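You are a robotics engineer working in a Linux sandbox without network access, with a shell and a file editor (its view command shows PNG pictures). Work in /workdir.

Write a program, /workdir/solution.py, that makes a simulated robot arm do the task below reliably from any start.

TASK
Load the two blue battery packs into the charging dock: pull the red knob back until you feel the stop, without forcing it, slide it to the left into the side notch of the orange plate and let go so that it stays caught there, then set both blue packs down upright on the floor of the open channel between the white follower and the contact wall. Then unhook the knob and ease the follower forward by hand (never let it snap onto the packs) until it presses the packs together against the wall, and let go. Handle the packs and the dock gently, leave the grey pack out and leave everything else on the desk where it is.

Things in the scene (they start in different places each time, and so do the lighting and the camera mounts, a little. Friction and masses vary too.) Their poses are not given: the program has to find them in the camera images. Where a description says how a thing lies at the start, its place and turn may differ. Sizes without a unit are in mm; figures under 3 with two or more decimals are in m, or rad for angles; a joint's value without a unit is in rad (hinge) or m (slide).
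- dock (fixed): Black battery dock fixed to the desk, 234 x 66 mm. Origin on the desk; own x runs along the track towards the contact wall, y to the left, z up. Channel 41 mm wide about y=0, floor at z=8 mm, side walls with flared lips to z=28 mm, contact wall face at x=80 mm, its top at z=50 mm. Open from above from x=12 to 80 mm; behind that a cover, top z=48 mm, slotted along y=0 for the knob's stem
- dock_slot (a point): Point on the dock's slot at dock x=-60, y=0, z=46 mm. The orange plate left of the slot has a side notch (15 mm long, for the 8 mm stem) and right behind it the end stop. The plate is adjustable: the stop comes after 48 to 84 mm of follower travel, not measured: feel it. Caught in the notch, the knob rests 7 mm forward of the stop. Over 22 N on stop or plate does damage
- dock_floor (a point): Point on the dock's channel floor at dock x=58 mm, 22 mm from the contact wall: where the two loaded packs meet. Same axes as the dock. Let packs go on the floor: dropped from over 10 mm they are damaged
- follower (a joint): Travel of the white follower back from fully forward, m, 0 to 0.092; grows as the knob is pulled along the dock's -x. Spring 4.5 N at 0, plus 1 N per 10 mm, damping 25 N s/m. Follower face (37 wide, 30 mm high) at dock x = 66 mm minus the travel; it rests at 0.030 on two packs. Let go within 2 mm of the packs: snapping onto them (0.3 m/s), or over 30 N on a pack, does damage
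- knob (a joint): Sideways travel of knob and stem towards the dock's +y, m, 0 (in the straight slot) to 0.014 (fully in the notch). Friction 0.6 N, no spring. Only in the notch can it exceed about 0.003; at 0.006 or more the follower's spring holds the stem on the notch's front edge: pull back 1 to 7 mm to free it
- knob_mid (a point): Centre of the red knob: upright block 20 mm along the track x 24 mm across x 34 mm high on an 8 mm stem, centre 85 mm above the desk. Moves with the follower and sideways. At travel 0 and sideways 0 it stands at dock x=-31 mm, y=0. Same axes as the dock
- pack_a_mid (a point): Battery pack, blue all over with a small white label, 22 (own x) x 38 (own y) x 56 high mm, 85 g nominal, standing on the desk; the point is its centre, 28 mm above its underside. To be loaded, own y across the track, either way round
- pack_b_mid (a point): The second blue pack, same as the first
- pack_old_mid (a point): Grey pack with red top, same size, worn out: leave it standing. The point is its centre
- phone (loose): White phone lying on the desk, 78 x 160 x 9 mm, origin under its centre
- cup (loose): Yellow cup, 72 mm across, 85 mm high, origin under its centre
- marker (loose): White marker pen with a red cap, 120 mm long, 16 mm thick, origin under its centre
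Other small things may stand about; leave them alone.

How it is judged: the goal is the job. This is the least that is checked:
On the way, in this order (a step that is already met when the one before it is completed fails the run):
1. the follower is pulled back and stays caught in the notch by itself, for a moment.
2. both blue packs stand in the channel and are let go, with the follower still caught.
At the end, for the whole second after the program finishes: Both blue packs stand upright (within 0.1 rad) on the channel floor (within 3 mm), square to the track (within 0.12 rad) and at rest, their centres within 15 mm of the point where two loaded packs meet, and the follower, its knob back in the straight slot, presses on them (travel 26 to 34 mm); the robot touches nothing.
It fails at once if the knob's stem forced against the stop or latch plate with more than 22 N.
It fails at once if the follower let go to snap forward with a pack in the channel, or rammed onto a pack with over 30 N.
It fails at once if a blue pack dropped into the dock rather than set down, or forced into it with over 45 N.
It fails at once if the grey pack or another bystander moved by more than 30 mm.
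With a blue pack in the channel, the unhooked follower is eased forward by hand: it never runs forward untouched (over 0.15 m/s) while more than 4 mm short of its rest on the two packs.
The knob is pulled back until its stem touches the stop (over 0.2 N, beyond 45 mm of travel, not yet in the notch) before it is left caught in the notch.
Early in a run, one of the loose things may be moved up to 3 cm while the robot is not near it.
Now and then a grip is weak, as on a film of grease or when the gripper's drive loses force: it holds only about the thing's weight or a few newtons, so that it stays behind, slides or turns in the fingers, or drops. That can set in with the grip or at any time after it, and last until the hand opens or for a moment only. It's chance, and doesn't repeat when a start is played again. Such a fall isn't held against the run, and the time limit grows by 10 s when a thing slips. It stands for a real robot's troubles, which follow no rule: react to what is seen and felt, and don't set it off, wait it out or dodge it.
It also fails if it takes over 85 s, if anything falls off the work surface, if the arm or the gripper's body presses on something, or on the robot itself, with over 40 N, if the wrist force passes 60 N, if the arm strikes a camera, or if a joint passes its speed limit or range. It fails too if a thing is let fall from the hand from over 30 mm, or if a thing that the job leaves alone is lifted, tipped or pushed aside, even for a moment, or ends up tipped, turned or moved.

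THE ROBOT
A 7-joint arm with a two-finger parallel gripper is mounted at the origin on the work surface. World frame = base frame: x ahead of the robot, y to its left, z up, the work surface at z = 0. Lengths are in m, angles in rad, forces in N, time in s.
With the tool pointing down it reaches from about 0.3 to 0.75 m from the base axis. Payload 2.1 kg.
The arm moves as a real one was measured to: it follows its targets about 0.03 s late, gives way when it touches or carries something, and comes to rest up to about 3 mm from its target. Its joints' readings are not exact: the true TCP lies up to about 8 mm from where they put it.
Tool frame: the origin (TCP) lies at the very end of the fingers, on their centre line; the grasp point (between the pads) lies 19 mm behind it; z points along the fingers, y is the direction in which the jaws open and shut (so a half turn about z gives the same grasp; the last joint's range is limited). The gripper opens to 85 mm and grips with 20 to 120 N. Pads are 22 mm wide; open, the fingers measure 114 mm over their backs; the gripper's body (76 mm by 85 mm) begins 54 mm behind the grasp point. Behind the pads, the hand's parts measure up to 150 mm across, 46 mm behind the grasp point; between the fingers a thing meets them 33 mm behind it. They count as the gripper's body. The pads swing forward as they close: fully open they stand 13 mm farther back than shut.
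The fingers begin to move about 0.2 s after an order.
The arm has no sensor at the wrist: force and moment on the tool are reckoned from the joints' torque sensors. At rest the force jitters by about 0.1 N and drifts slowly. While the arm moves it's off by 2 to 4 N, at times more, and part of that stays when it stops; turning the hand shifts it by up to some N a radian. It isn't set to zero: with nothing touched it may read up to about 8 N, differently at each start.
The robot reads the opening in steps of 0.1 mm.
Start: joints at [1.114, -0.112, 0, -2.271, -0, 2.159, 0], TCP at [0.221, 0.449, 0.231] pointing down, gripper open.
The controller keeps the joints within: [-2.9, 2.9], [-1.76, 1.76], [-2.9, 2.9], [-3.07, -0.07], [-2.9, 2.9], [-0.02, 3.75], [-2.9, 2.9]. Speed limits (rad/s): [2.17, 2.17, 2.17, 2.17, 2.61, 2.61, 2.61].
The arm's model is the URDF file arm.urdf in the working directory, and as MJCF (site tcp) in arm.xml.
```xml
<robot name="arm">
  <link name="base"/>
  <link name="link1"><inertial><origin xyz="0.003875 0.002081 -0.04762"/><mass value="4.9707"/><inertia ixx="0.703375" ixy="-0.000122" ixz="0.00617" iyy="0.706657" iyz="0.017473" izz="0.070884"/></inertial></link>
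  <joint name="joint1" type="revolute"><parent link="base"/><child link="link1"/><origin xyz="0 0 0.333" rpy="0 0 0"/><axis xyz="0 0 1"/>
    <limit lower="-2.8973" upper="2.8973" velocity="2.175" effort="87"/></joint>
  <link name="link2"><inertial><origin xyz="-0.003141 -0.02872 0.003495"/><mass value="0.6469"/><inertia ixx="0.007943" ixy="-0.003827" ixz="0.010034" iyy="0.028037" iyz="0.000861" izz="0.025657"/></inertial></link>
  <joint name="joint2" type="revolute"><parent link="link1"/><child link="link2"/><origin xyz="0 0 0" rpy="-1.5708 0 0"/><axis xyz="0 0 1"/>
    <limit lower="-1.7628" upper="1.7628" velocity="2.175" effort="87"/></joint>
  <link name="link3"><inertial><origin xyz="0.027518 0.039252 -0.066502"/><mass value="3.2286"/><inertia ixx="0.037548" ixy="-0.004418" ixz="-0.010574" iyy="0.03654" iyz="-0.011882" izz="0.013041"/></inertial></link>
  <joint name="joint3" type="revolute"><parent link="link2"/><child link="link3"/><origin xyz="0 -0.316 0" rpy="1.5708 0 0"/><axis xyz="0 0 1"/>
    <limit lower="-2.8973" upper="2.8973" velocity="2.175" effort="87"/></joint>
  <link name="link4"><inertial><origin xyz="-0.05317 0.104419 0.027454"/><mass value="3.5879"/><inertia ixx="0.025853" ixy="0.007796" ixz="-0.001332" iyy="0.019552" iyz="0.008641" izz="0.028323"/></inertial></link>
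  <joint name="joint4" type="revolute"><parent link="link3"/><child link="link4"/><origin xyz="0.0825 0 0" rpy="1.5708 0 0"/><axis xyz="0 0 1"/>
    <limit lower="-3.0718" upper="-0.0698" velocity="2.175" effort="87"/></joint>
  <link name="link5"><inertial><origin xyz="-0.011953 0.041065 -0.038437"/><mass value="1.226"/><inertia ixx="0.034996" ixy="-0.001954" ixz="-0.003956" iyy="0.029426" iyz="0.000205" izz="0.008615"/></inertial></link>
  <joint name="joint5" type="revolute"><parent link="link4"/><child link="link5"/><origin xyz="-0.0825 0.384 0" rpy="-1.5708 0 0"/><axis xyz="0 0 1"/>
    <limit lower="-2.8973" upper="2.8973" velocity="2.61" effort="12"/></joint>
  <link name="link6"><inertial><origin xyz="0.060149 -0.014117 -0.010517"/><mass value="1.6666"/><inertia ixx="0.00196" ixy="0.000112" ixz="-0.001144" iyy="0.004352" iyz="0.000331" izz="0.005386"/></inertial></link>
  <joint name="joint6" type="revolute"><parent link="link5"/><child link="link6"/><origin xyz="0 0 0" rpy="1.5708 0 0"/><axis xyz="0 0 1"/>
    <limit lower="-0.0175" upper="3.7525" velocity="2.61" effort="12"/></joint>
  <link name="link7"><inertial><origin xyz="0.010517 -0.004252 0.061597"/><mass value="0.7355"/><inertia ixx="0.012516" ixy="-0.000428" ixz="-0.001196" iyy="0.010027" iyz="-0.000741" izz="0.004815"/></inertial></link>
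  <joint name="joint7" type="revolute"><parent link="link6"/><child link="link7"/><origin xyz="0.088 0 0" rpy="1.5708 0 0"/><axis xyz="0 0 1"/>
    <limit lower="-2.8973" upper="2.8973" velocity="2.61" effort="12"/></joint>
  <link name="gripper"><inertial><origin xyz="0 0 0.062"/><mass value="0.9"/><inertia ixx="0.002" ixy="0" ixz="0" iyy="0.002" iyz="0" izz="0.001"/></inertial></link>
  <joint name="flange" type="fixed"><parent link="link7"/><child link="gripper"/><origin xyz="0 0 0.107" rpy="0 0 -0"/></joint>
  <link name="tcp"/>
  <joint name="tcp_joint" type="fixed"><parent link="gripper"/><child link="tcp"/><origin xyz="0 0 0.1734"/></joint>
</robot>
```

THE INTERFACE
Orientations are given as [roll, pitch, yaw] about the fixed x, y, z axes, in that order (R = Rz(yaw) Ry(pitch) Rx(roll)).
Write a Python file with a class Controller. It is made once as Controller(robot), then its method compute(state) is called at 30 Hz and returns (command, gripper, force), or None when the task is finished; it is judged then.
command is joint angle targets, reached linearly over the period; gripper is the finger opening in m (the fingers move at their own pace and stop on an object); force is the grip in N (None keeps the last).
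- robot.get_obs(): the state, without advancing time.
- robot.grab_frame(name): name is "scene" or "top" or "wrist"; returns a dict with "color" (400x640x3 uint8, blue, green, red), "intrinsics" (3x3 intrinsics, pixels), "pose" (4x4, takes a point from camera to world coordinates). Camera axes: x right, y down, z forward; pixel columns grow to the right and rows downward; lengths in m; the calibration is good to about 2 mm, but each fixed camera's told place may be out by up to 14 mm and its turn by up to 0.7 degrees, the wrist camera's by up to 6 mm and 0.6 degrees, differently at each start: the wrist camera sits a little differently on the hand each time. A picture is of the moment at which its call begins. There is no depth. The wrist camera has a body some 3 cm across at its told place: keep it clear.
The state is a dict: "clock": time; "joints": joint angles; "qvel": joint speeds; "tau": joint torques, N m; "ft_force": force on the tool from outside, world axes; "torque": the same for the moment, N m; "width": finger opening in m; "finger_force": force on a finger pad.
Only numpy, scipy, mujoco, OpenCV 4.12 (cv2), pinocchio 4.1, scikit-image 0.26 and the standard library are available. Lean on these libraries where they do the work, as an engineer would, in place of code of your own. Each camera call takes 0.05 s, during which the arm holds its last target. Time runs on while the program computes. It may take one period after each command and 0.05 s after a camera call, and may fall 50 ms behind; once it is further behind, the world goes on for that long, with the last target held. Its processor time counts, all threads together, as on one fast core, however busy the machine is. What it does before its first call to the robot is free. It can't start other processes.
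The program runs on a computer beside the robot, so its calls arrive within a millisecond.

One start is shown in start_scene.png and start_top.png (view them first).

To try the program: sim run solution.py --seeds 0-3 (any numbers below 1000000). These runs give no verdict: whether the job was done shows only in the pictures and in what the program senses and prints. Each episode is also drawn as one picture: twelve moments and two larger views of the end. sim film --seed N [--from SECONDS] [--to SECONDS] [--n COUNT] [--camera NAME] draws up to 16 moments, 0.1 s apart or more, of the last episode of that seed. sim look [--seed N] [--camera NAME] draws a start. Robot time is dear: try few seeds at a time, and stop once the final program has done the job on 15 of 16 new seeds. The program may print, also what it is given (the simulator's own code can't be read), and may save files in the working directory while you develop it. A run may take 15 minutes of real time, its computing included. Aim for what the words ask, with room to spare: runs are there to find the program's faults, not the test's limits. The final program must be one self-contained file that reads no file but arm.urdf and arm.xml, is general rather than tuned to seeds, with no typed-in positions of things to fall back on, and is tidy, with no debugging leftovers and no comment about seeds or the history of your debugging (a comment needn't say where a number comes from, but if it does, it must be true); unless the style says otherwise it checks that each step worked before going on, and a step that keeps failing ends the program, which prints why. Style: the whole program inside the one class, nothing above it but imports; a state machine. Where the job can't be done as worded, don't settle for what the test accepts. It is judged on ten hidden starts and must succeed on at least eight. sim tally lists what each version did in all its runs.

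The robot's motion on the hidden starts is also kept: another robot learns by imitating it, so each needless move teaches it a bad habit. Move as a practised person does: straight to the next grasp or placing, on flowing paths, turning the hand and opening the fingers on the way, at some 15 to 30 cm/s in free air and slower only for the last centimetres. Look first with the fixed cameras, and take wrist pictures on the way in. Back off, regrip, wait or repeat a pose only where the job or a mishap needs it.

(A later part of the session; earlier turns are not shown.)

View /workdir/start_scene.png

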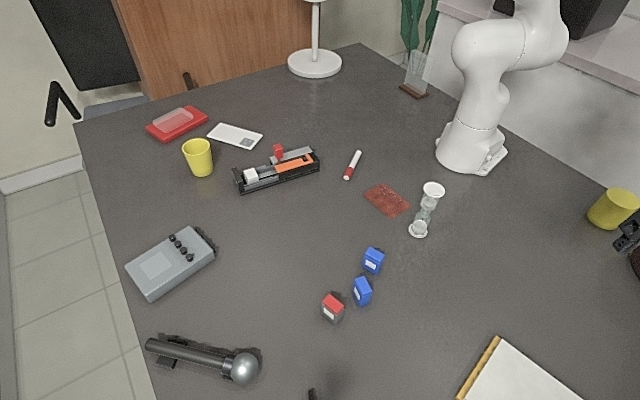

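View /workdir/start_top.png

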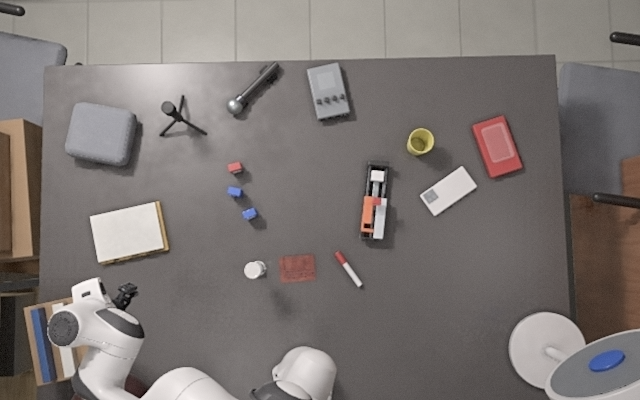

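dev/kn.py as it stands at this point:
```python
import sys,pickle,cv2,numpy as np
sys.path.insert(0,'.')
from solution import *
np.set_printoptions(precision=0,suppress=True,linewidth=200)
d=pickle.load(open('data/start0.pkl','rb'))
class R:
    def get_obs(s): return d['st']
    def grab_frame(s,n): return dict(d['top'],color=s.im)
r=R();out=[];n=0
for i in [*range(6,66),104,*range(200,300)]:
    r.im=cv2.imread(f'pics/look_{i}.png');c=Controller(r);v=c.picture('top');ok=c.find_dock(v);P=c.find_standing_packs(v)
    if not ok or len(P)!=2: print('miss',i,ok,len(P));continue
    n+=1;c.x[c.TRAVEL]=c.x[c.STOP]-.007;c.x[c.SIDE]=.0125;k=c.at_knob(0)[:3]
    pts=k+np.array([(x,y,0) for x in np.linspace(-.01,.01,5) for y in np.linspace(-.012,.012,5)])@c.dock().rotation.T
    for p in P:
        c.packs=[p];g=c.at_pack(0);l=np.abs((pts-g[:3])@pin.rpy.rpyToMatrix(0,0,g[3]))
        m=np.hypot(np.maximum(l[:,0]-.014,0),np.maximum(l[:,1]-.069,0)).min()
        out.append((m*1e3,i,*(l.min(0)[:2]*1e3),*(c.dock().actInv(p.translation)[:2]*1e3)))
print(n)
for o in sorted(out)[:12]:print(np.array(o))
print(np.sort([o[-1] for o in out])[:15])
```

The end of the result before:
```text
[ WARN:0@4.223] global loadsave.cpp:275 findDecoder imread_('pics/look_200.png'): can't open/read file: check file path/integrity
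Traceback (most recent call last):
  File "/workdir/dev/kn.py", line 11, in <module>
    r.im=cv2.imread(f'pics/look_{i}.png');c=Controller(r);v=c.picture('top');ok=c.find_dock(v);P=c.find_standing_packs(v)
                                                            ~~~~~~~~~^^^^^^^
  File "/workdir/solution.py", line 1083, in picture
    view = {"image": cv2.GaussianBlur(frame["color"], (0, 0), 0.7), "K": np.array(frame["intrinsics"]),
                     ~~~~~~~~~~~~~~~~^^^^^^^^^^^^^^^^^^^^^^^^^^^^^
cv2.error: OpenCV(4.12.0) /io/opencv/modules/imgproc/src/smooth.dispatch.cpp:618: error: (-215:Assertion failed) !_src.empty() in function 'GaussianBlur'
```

```bash
cd /workdir && ls pics | grep look | sort -V | tail -3; ls pics | grep -c look
```

```text
look_164.png
look_165.png
look_166.png
166
```

```bash
cd /workdir && sed -i 's/\[\*range(6,66),104,\*range(200,300)\]/range(6,167)/' dev/kn.py && python dev/kn.py; sed -i 's/range(6,66)/range(6,167)/' dev/hg2.py; python dev/hg2.py
```

```text
161
[  10.   66.   13.   77. -119.  104.]
[ 13. 158.  12.  79. -84. 108.]
[  19.   21.    9.   84. -116.  111.]
[ 21.  19.   1.  90. -56. 107.]
[  27.   90.    0.   96. -109.  118.]
[ 33.  25.  17. 101. -25. 116.]
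[  36.   17.   43.   73. -190.   77.]
[ 42. 165.   1. 111. -41. 129.]
[  44.  133.   57.   70. -114.  122.]
[ 45. 137.  36.  99. -92. 137.]
[ 50.  54.   2. 119.   3. 104.]
[  50.   13.    9.  119. -142.  142.]
[ 21.  77.  80.  86.  98. 104. 104. 107. 107. 108. 109. 111. 111. 114. 116.]
[ 14.  68. 149. 149.  14.  14.]
[ 19. 125. 218. 218.  19.  19.]
[ 23. 161. 104. 104.  23.  23.]
[ 23.  33. 157. 223.  23.  23.]
[ 24.  56.  24.  24. 172. 162.]
[ 25. 127.  25.  25. 249. 226.]
[ 25.  28.  25.  25. 165. 164.]
[ 25.  43. 142. 177.  30.  25.]
```

```bash
cd /workdir && sim run solution.py --seeds 108-111 2>&1 | tail -60
```

```text
seed 108: ran (33.28 s)
  peaks (forces smoothed over 0.04 s; joint_speed as a share of its limit): {'wrist_N': 17.31, 'joint_speed': 0.72}
  printed:
    Trying again: the grip is too weak to lift the pack.
    Both packs are loaded.
seed 109: ran (28.82 s)
  peaks (forces smoothed over 0.04 s; joint_speed as a share of its limit): {'wrist_N': 18.93, 'joint_speed': 0.73}
  printed:
    Both packs are loaded.
seed 110: ran (29.28 s)
  peaks (forces smoothed over 0.04 s; joint_speed as a share of its limit): {'wrist_N': 14.19, 'joint_speed': 0.72}
  printed:
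    Both packs are loaded.
seed 111: ran (31.42 s)
  peaks (forces smoothed over 0.04 s; joint_speed as a share of its limit): {'wrist_N': 14.85, 'joint_speed': 0.69}
  printed:
    Both packs are loaded.
seed 108 drawn, picture: /workdir/pics/film_40_108.png
seed 109 drawn, picture: /workdir/pics/film_40_109.png
seed 110 drawn, picture: /workdir/pics/film_40_110.png
seed 111 drawn, picture: /workdir/pics/film_40_111.png
4 run
```

View /workdir/pics/film_40_108.png

View /workdir/pics/film_40_109.png

View /workdir/pics/film_40_110.png

View /workdir/pics/film_40_111.png

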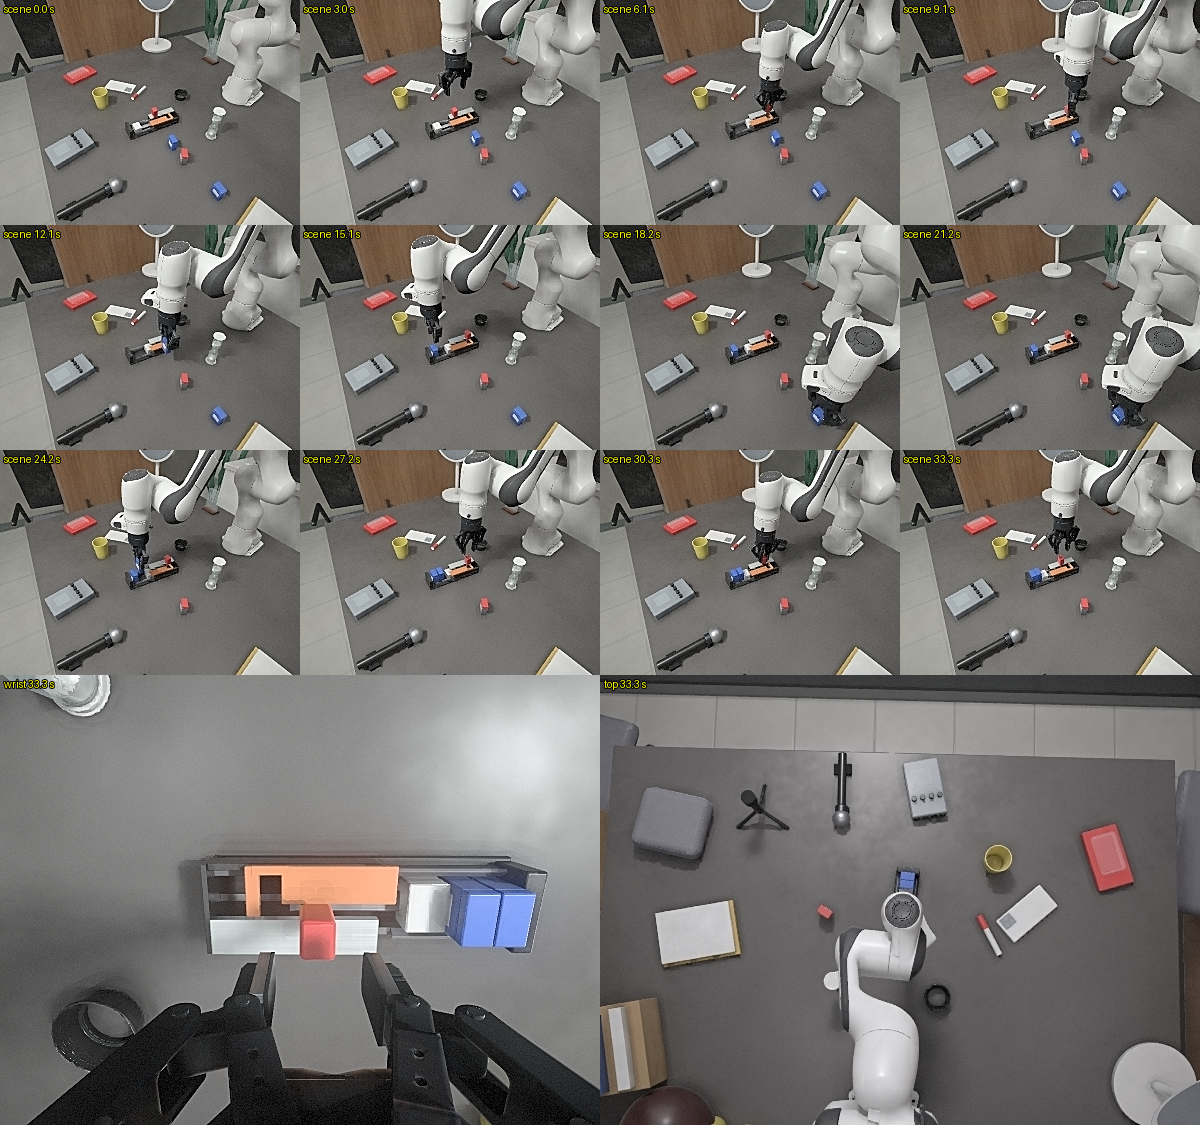

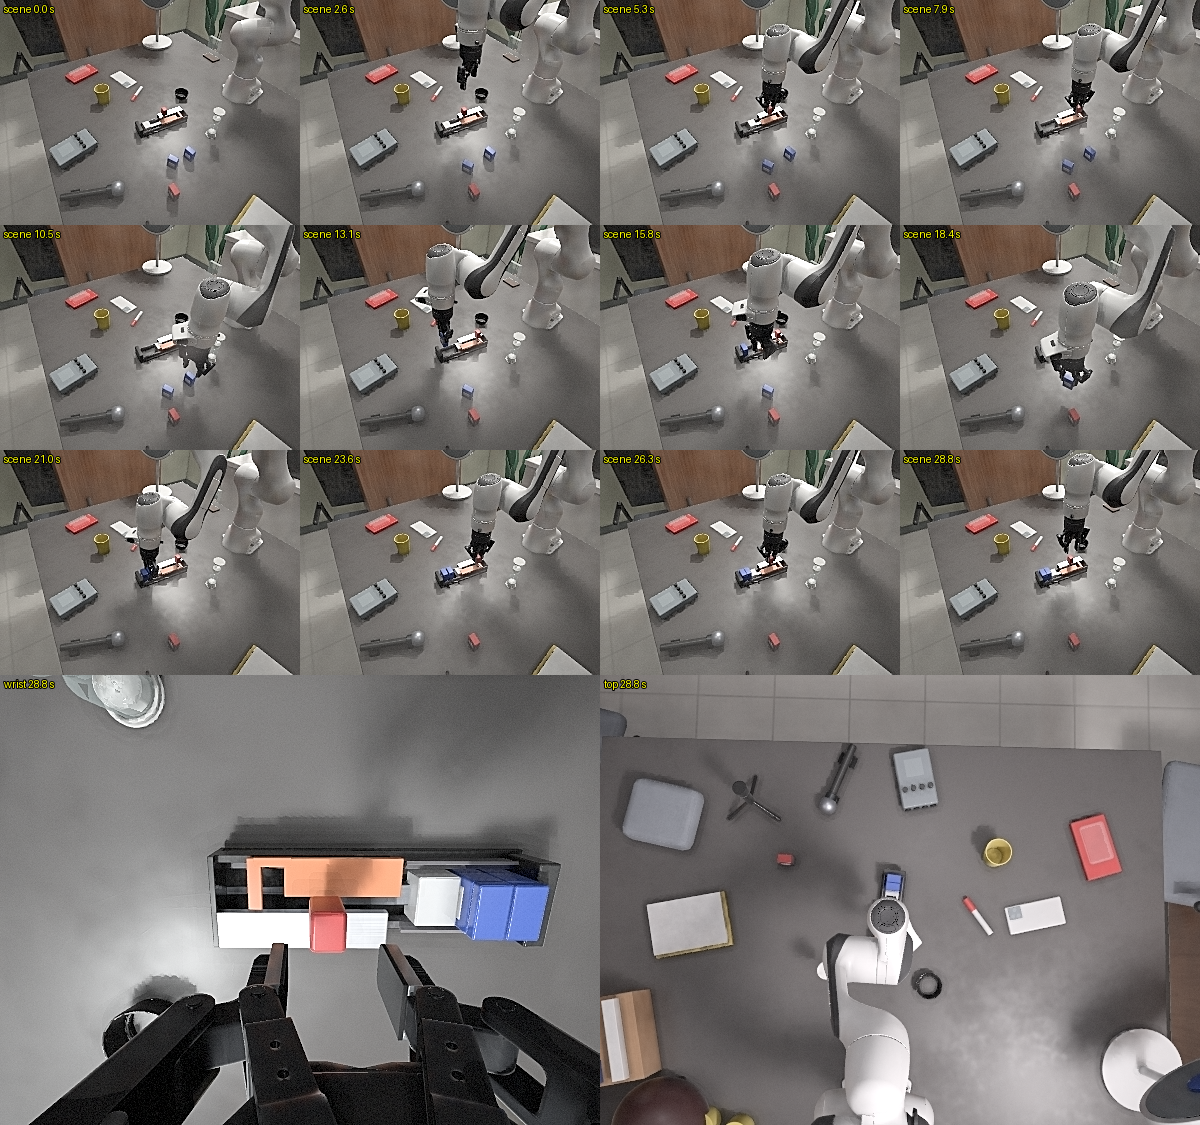

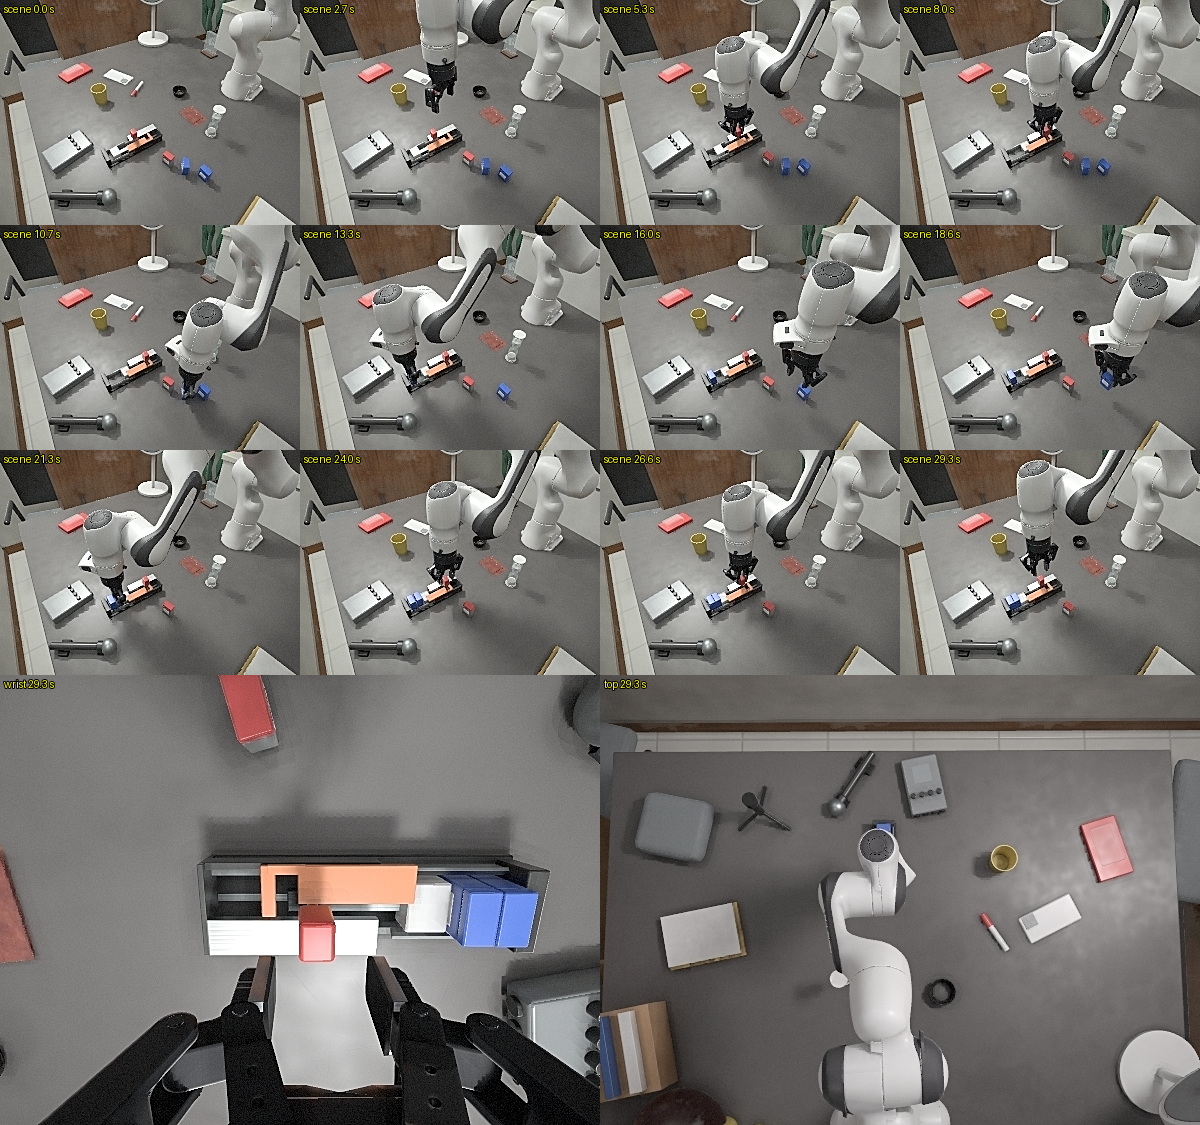

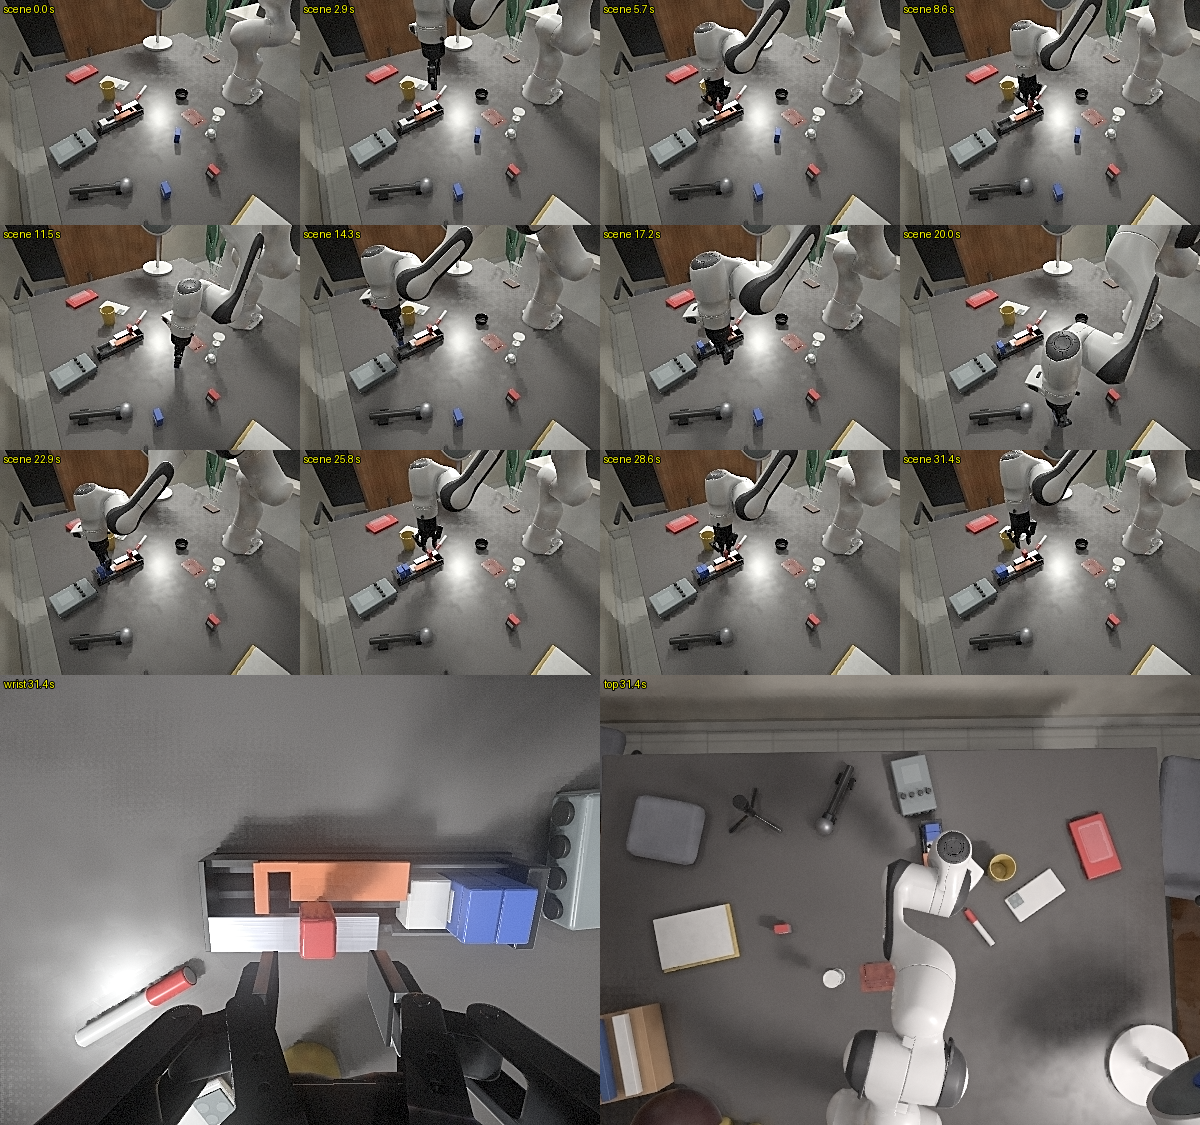

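```bash
cd /workdir && sim film --seed 110 --from 9.2 --to 11.8 --n 9 --camera wrist; sim film --seed 108 --from 9.6 --to 12.2 --n 9 --camera wrist; sim run solution.py --seeds 112-115 2>&1 | tail -60
```

```text
picture: /workdir/pics/part_3_110.png
picture: /workdir/pics/part_4_108.png
seed 112: ran (29.68 s)
  peaks (forces smoothed over 0.04 s; joint_speed as a share of its limit): {'wrist_N': 17.54, 'joint_speed': 0.74}
  printed:
    Both packs are loaded.
seed 113: ran (32.98 s)
  peaks (forces smoothed over 0.04 s; joint_speed as a share of its limit): {'wrist_N': 13.69, 'joint_speed': 0.69}
  printed:
    Both packs are loaded.
seed 114: ran (30.85 s)
  peaks (forces smoothed over 0.04 s; joint_speed as a share of its limit): {'wrist_N': 18.06, 'joint_speed': 0.69}
  printed:
    Both packs are loaded.
seed 115: ran (27.72 s)
  peaks (forces smoothed over 0.04 s; joint_speed as a share of its limit): {'wrist_N': 14.97, 'joint_speed': 0.7}
  printed:
    Both packs are loaded.
seed 112 drawn, picture: /workdir/pics/film_44_112.png
seed 113 drawn, picture: /workdir/pics/film_44_113.png
seed 114 drawn, picture: /workdir/pics/film_44_114.png
seed 115 drawn, picture: /workdir/pics/film_44_115.png
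4 run
```

View /workdir/pics/part_3_110.png

View /workdir/pics/part_4_108.png

View /workdir/pics/film_44_112.png

View /workdir/pics/film_44_113.png

View /workdir/pics/film_44_114.png

View /workdir/pics/film_44_115.png

```bash
cd /workdir && sim tally; grep -nE "open\(|seed|debug|TODO" solution.py; grep -nE "^[^ ]" solution.py
```

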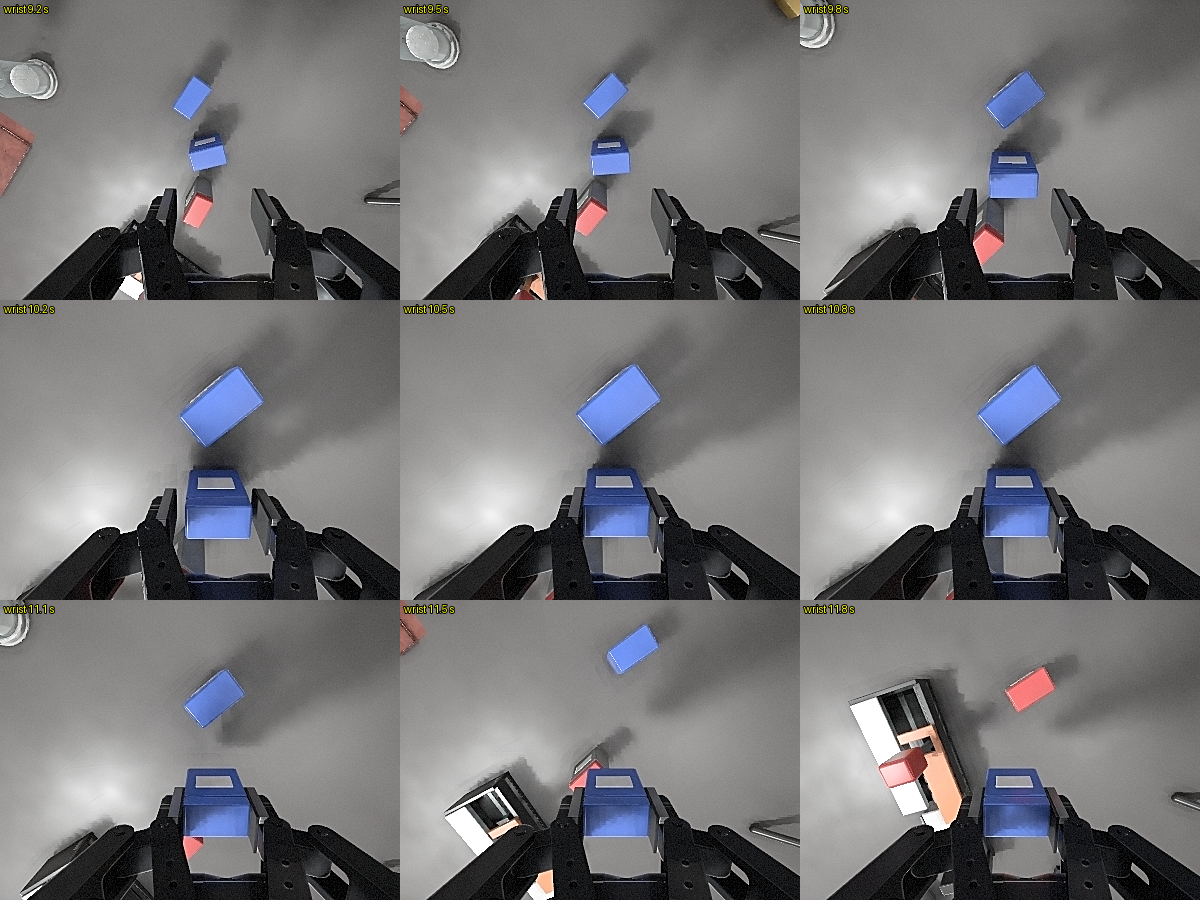

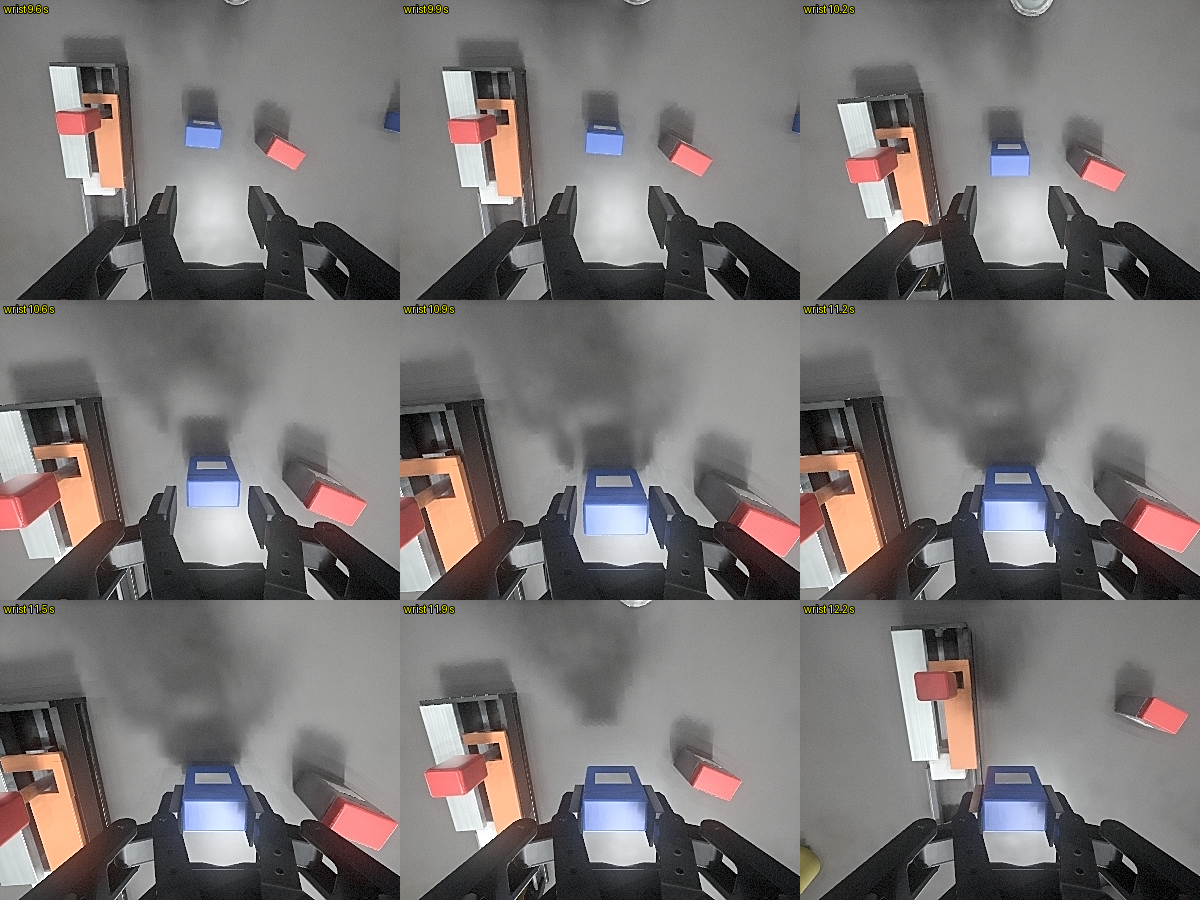

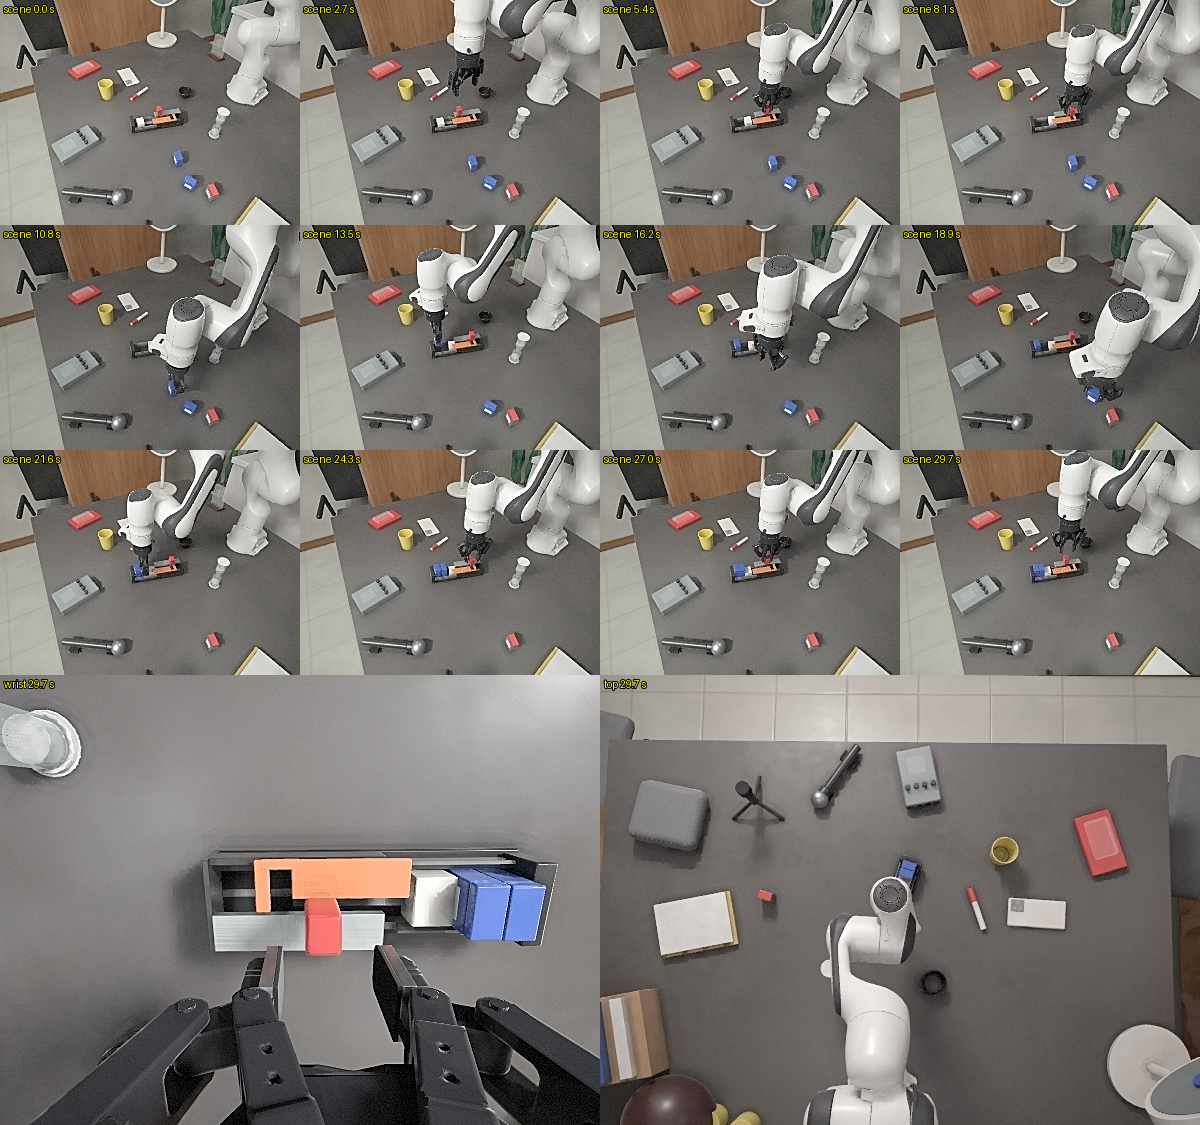

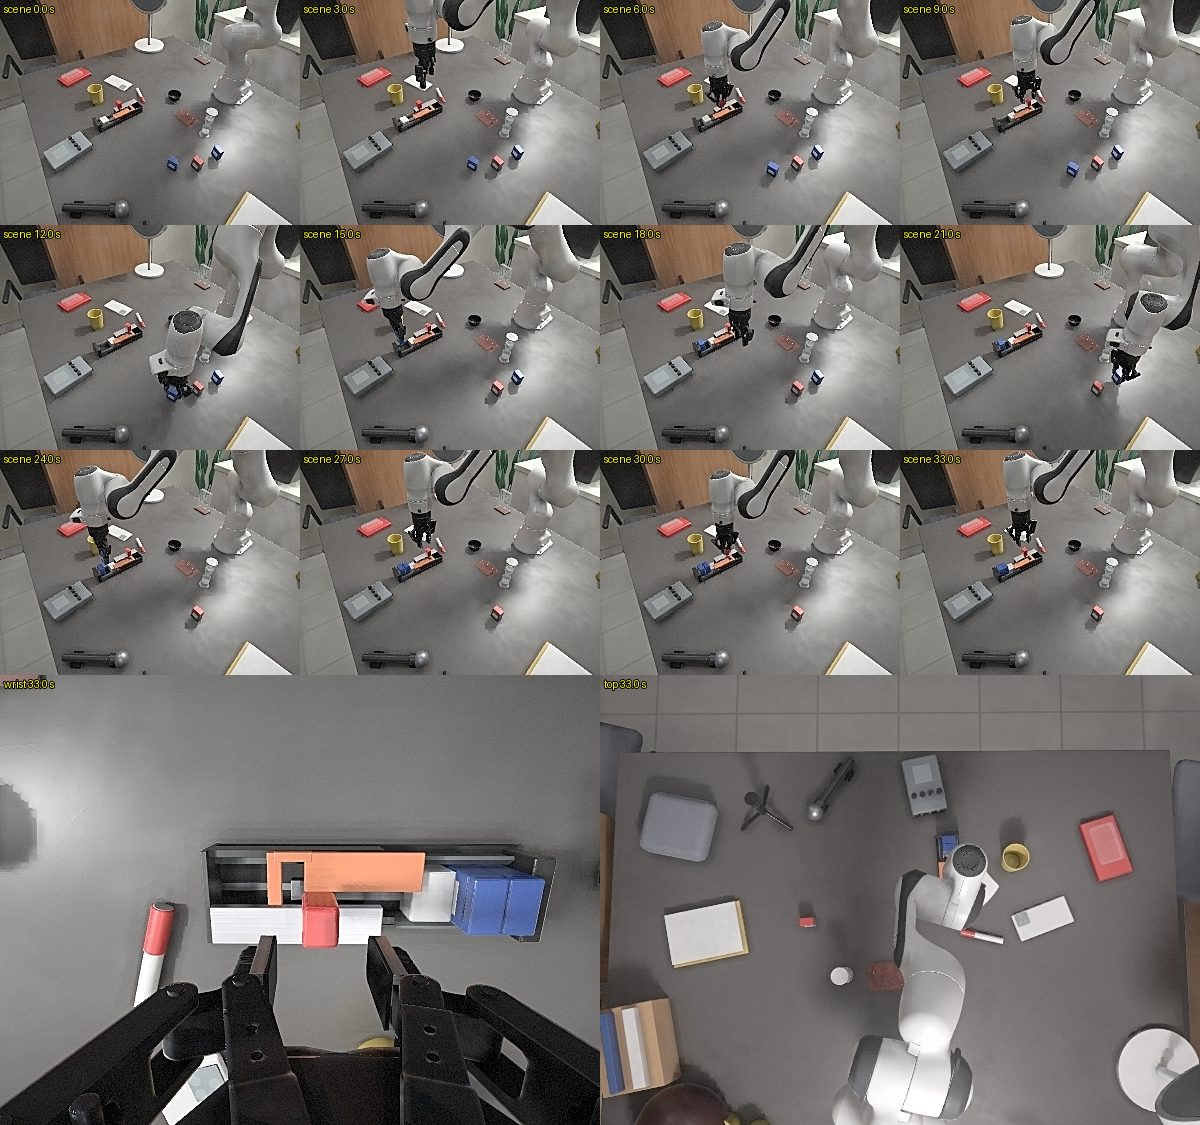

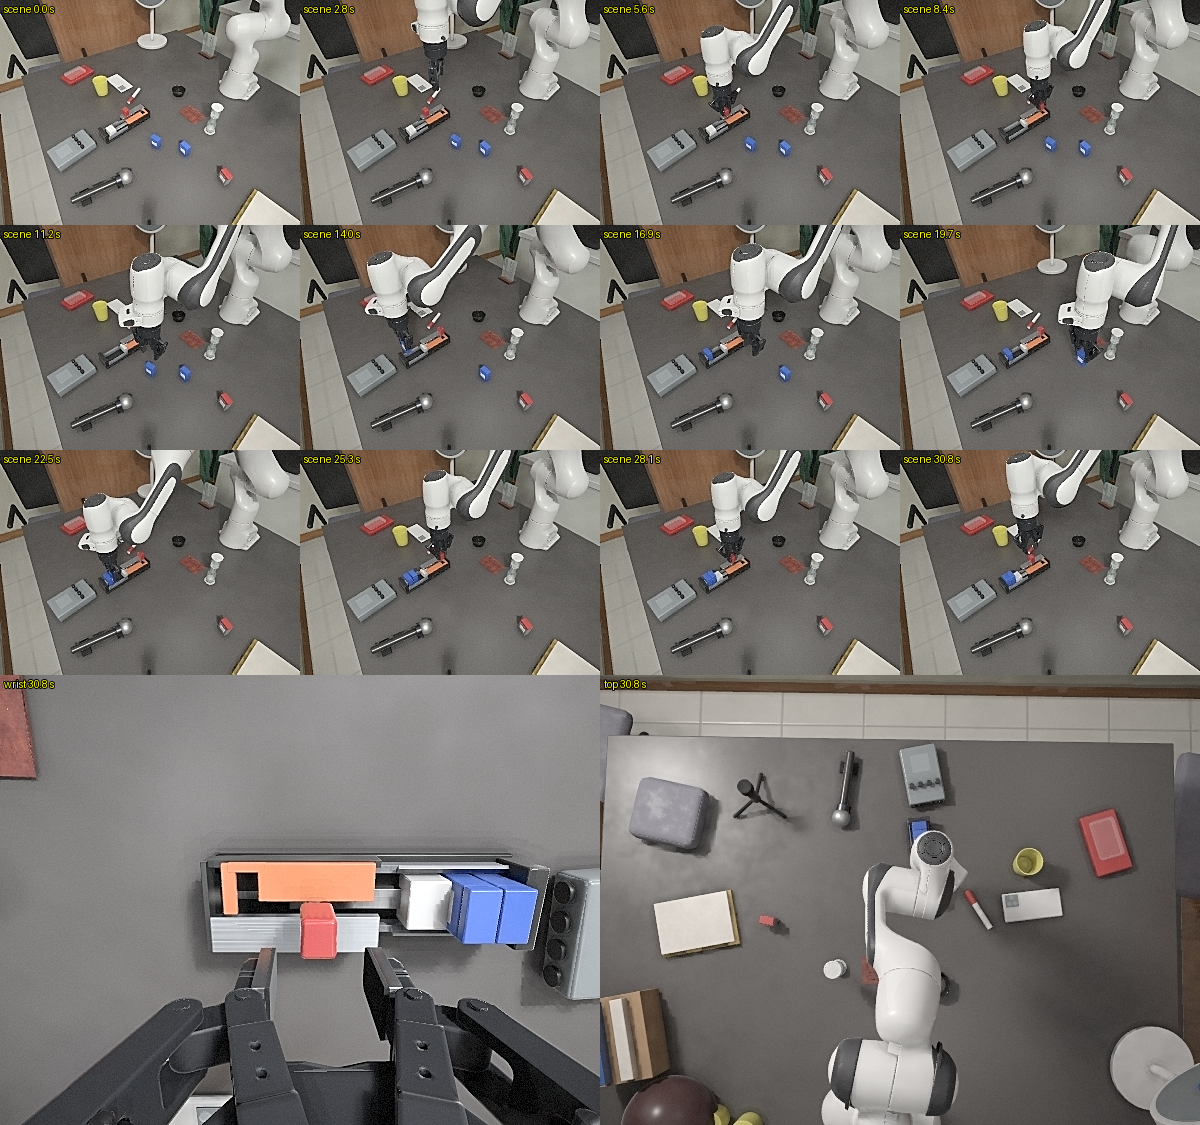

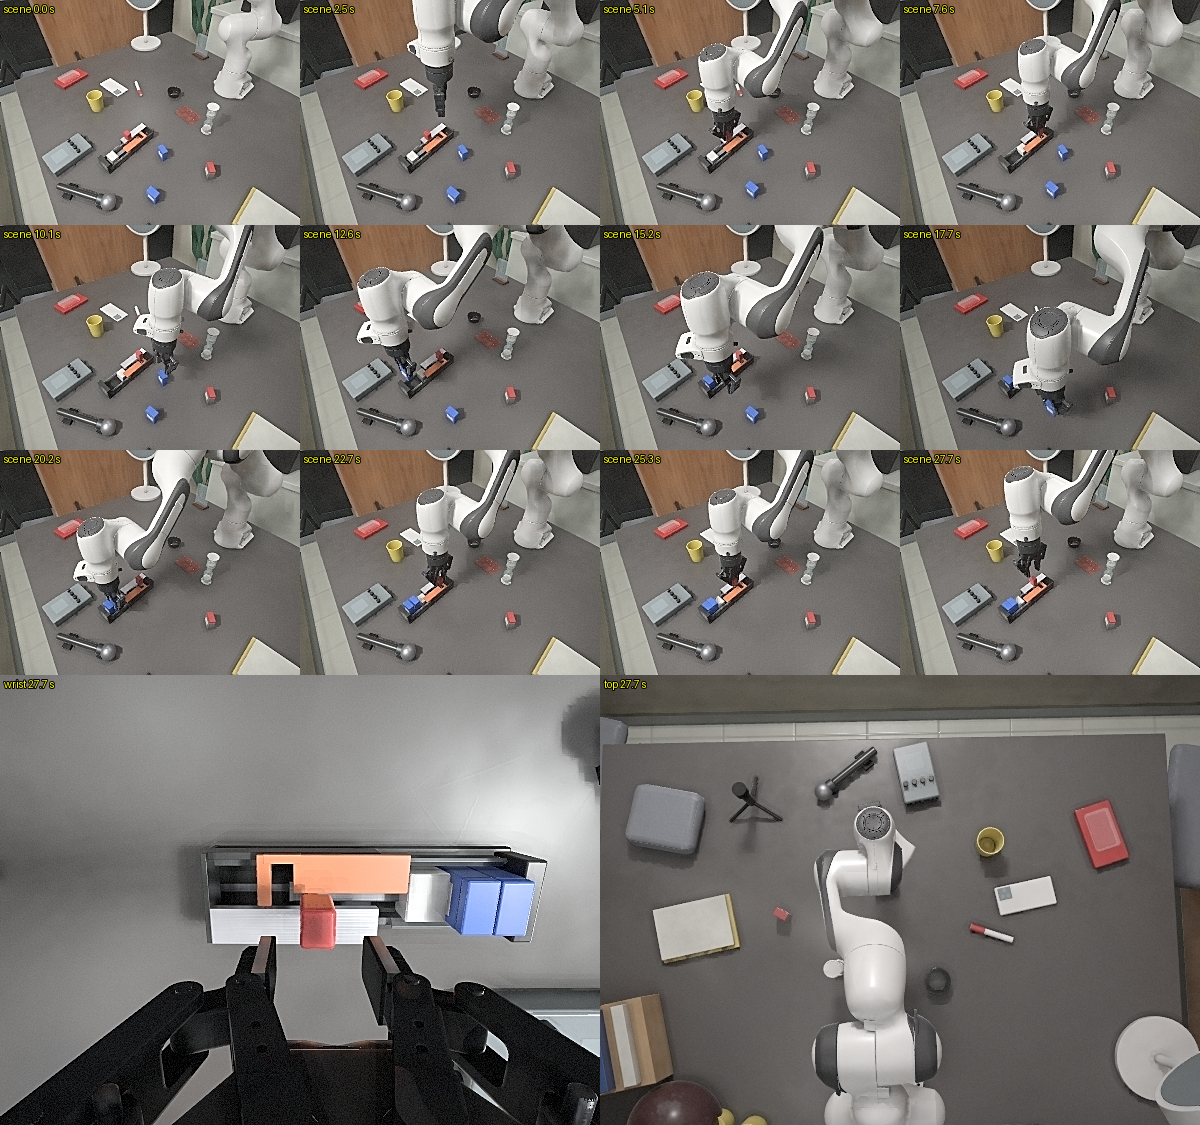

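```text
versions 1-7: 17 runs
version 8, dev/dbg.py: 1 runs, on seeds 11; peak wrist force 19 N, highest fall 73 mm, largest shift of a thing to be left alone 0 mm
version 9, dev/dbg.py: 1 runs, on seeds 12; peak wrist force 27 N, highest fall 25 mm, largest shift of a thing to be left alone 0 mm
version 10, dev/dbg.py: 1 runs, on seeds 13; peak wrist force 18 N, highest fall 45 mm, largest shift of a thing to be left alone 0 mm
version 11, dev/dbg.py: 1 runs, on seeds 12; peak wrist force 32 N, highest fall 25 mm, largest shift of a thing to be left alone 0 mm
version 12, dev/dbg.py: 1 runs, on seeds 14; peak wrist force 16 N, highest fall 20 mm, largest shift of a thing to be left alone 0 mm
version 13, dev/dbg.py: 1 runs, on seeds 15; peak wrist force 15 N, highest fall 40 mm, largest shift of a thing to be left alone 0 mm
version 14, dev/dbg.py: 1 runs, on seeds 12; peak wrist force 18 N, highest fall 26 mm, largest shift of a thing to be left alone 0 mm
version 15, dev/dbg.py: 1 runs, on seeds 16; peak wrist force 15 N, highest fall 0 mm, largest shift of a thing to be left alone 0 mm
version 16, dev/dbg.py: 1 runs, on seeds 17; peak wrist force 17 N, highest fall 0 mm, largest shift of a thing to be left alone 0 mm
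version 17, dev/dbg.py: 1 runs, on seeds 12; peak wrist force 18 N, highest fall 21 mm, largest shift of a thing to be left alone 0 mm
version 18, dev/dbg.py: 1 runs, on seeds 59; peak wrist force 16 N, highest fall 0 mm, largest shift of a thing to be left alone 0 mm
version 19, solution.py as it stands: 16 runs, on seeds 100-115; peak wrist force 21 N, highest fall 0 mm, largest shift of a thing to be left alone 0 mm
1:import itertools
2:from collections import deque
4:import cv2
5:import numpy as np
6:import pinocchio as pin
7:from scipy.optimize import least_squares
8:from scipy.signal.windows import tukey
9:from scipy.spatial.transform import Rotation
12:class Controller:
```

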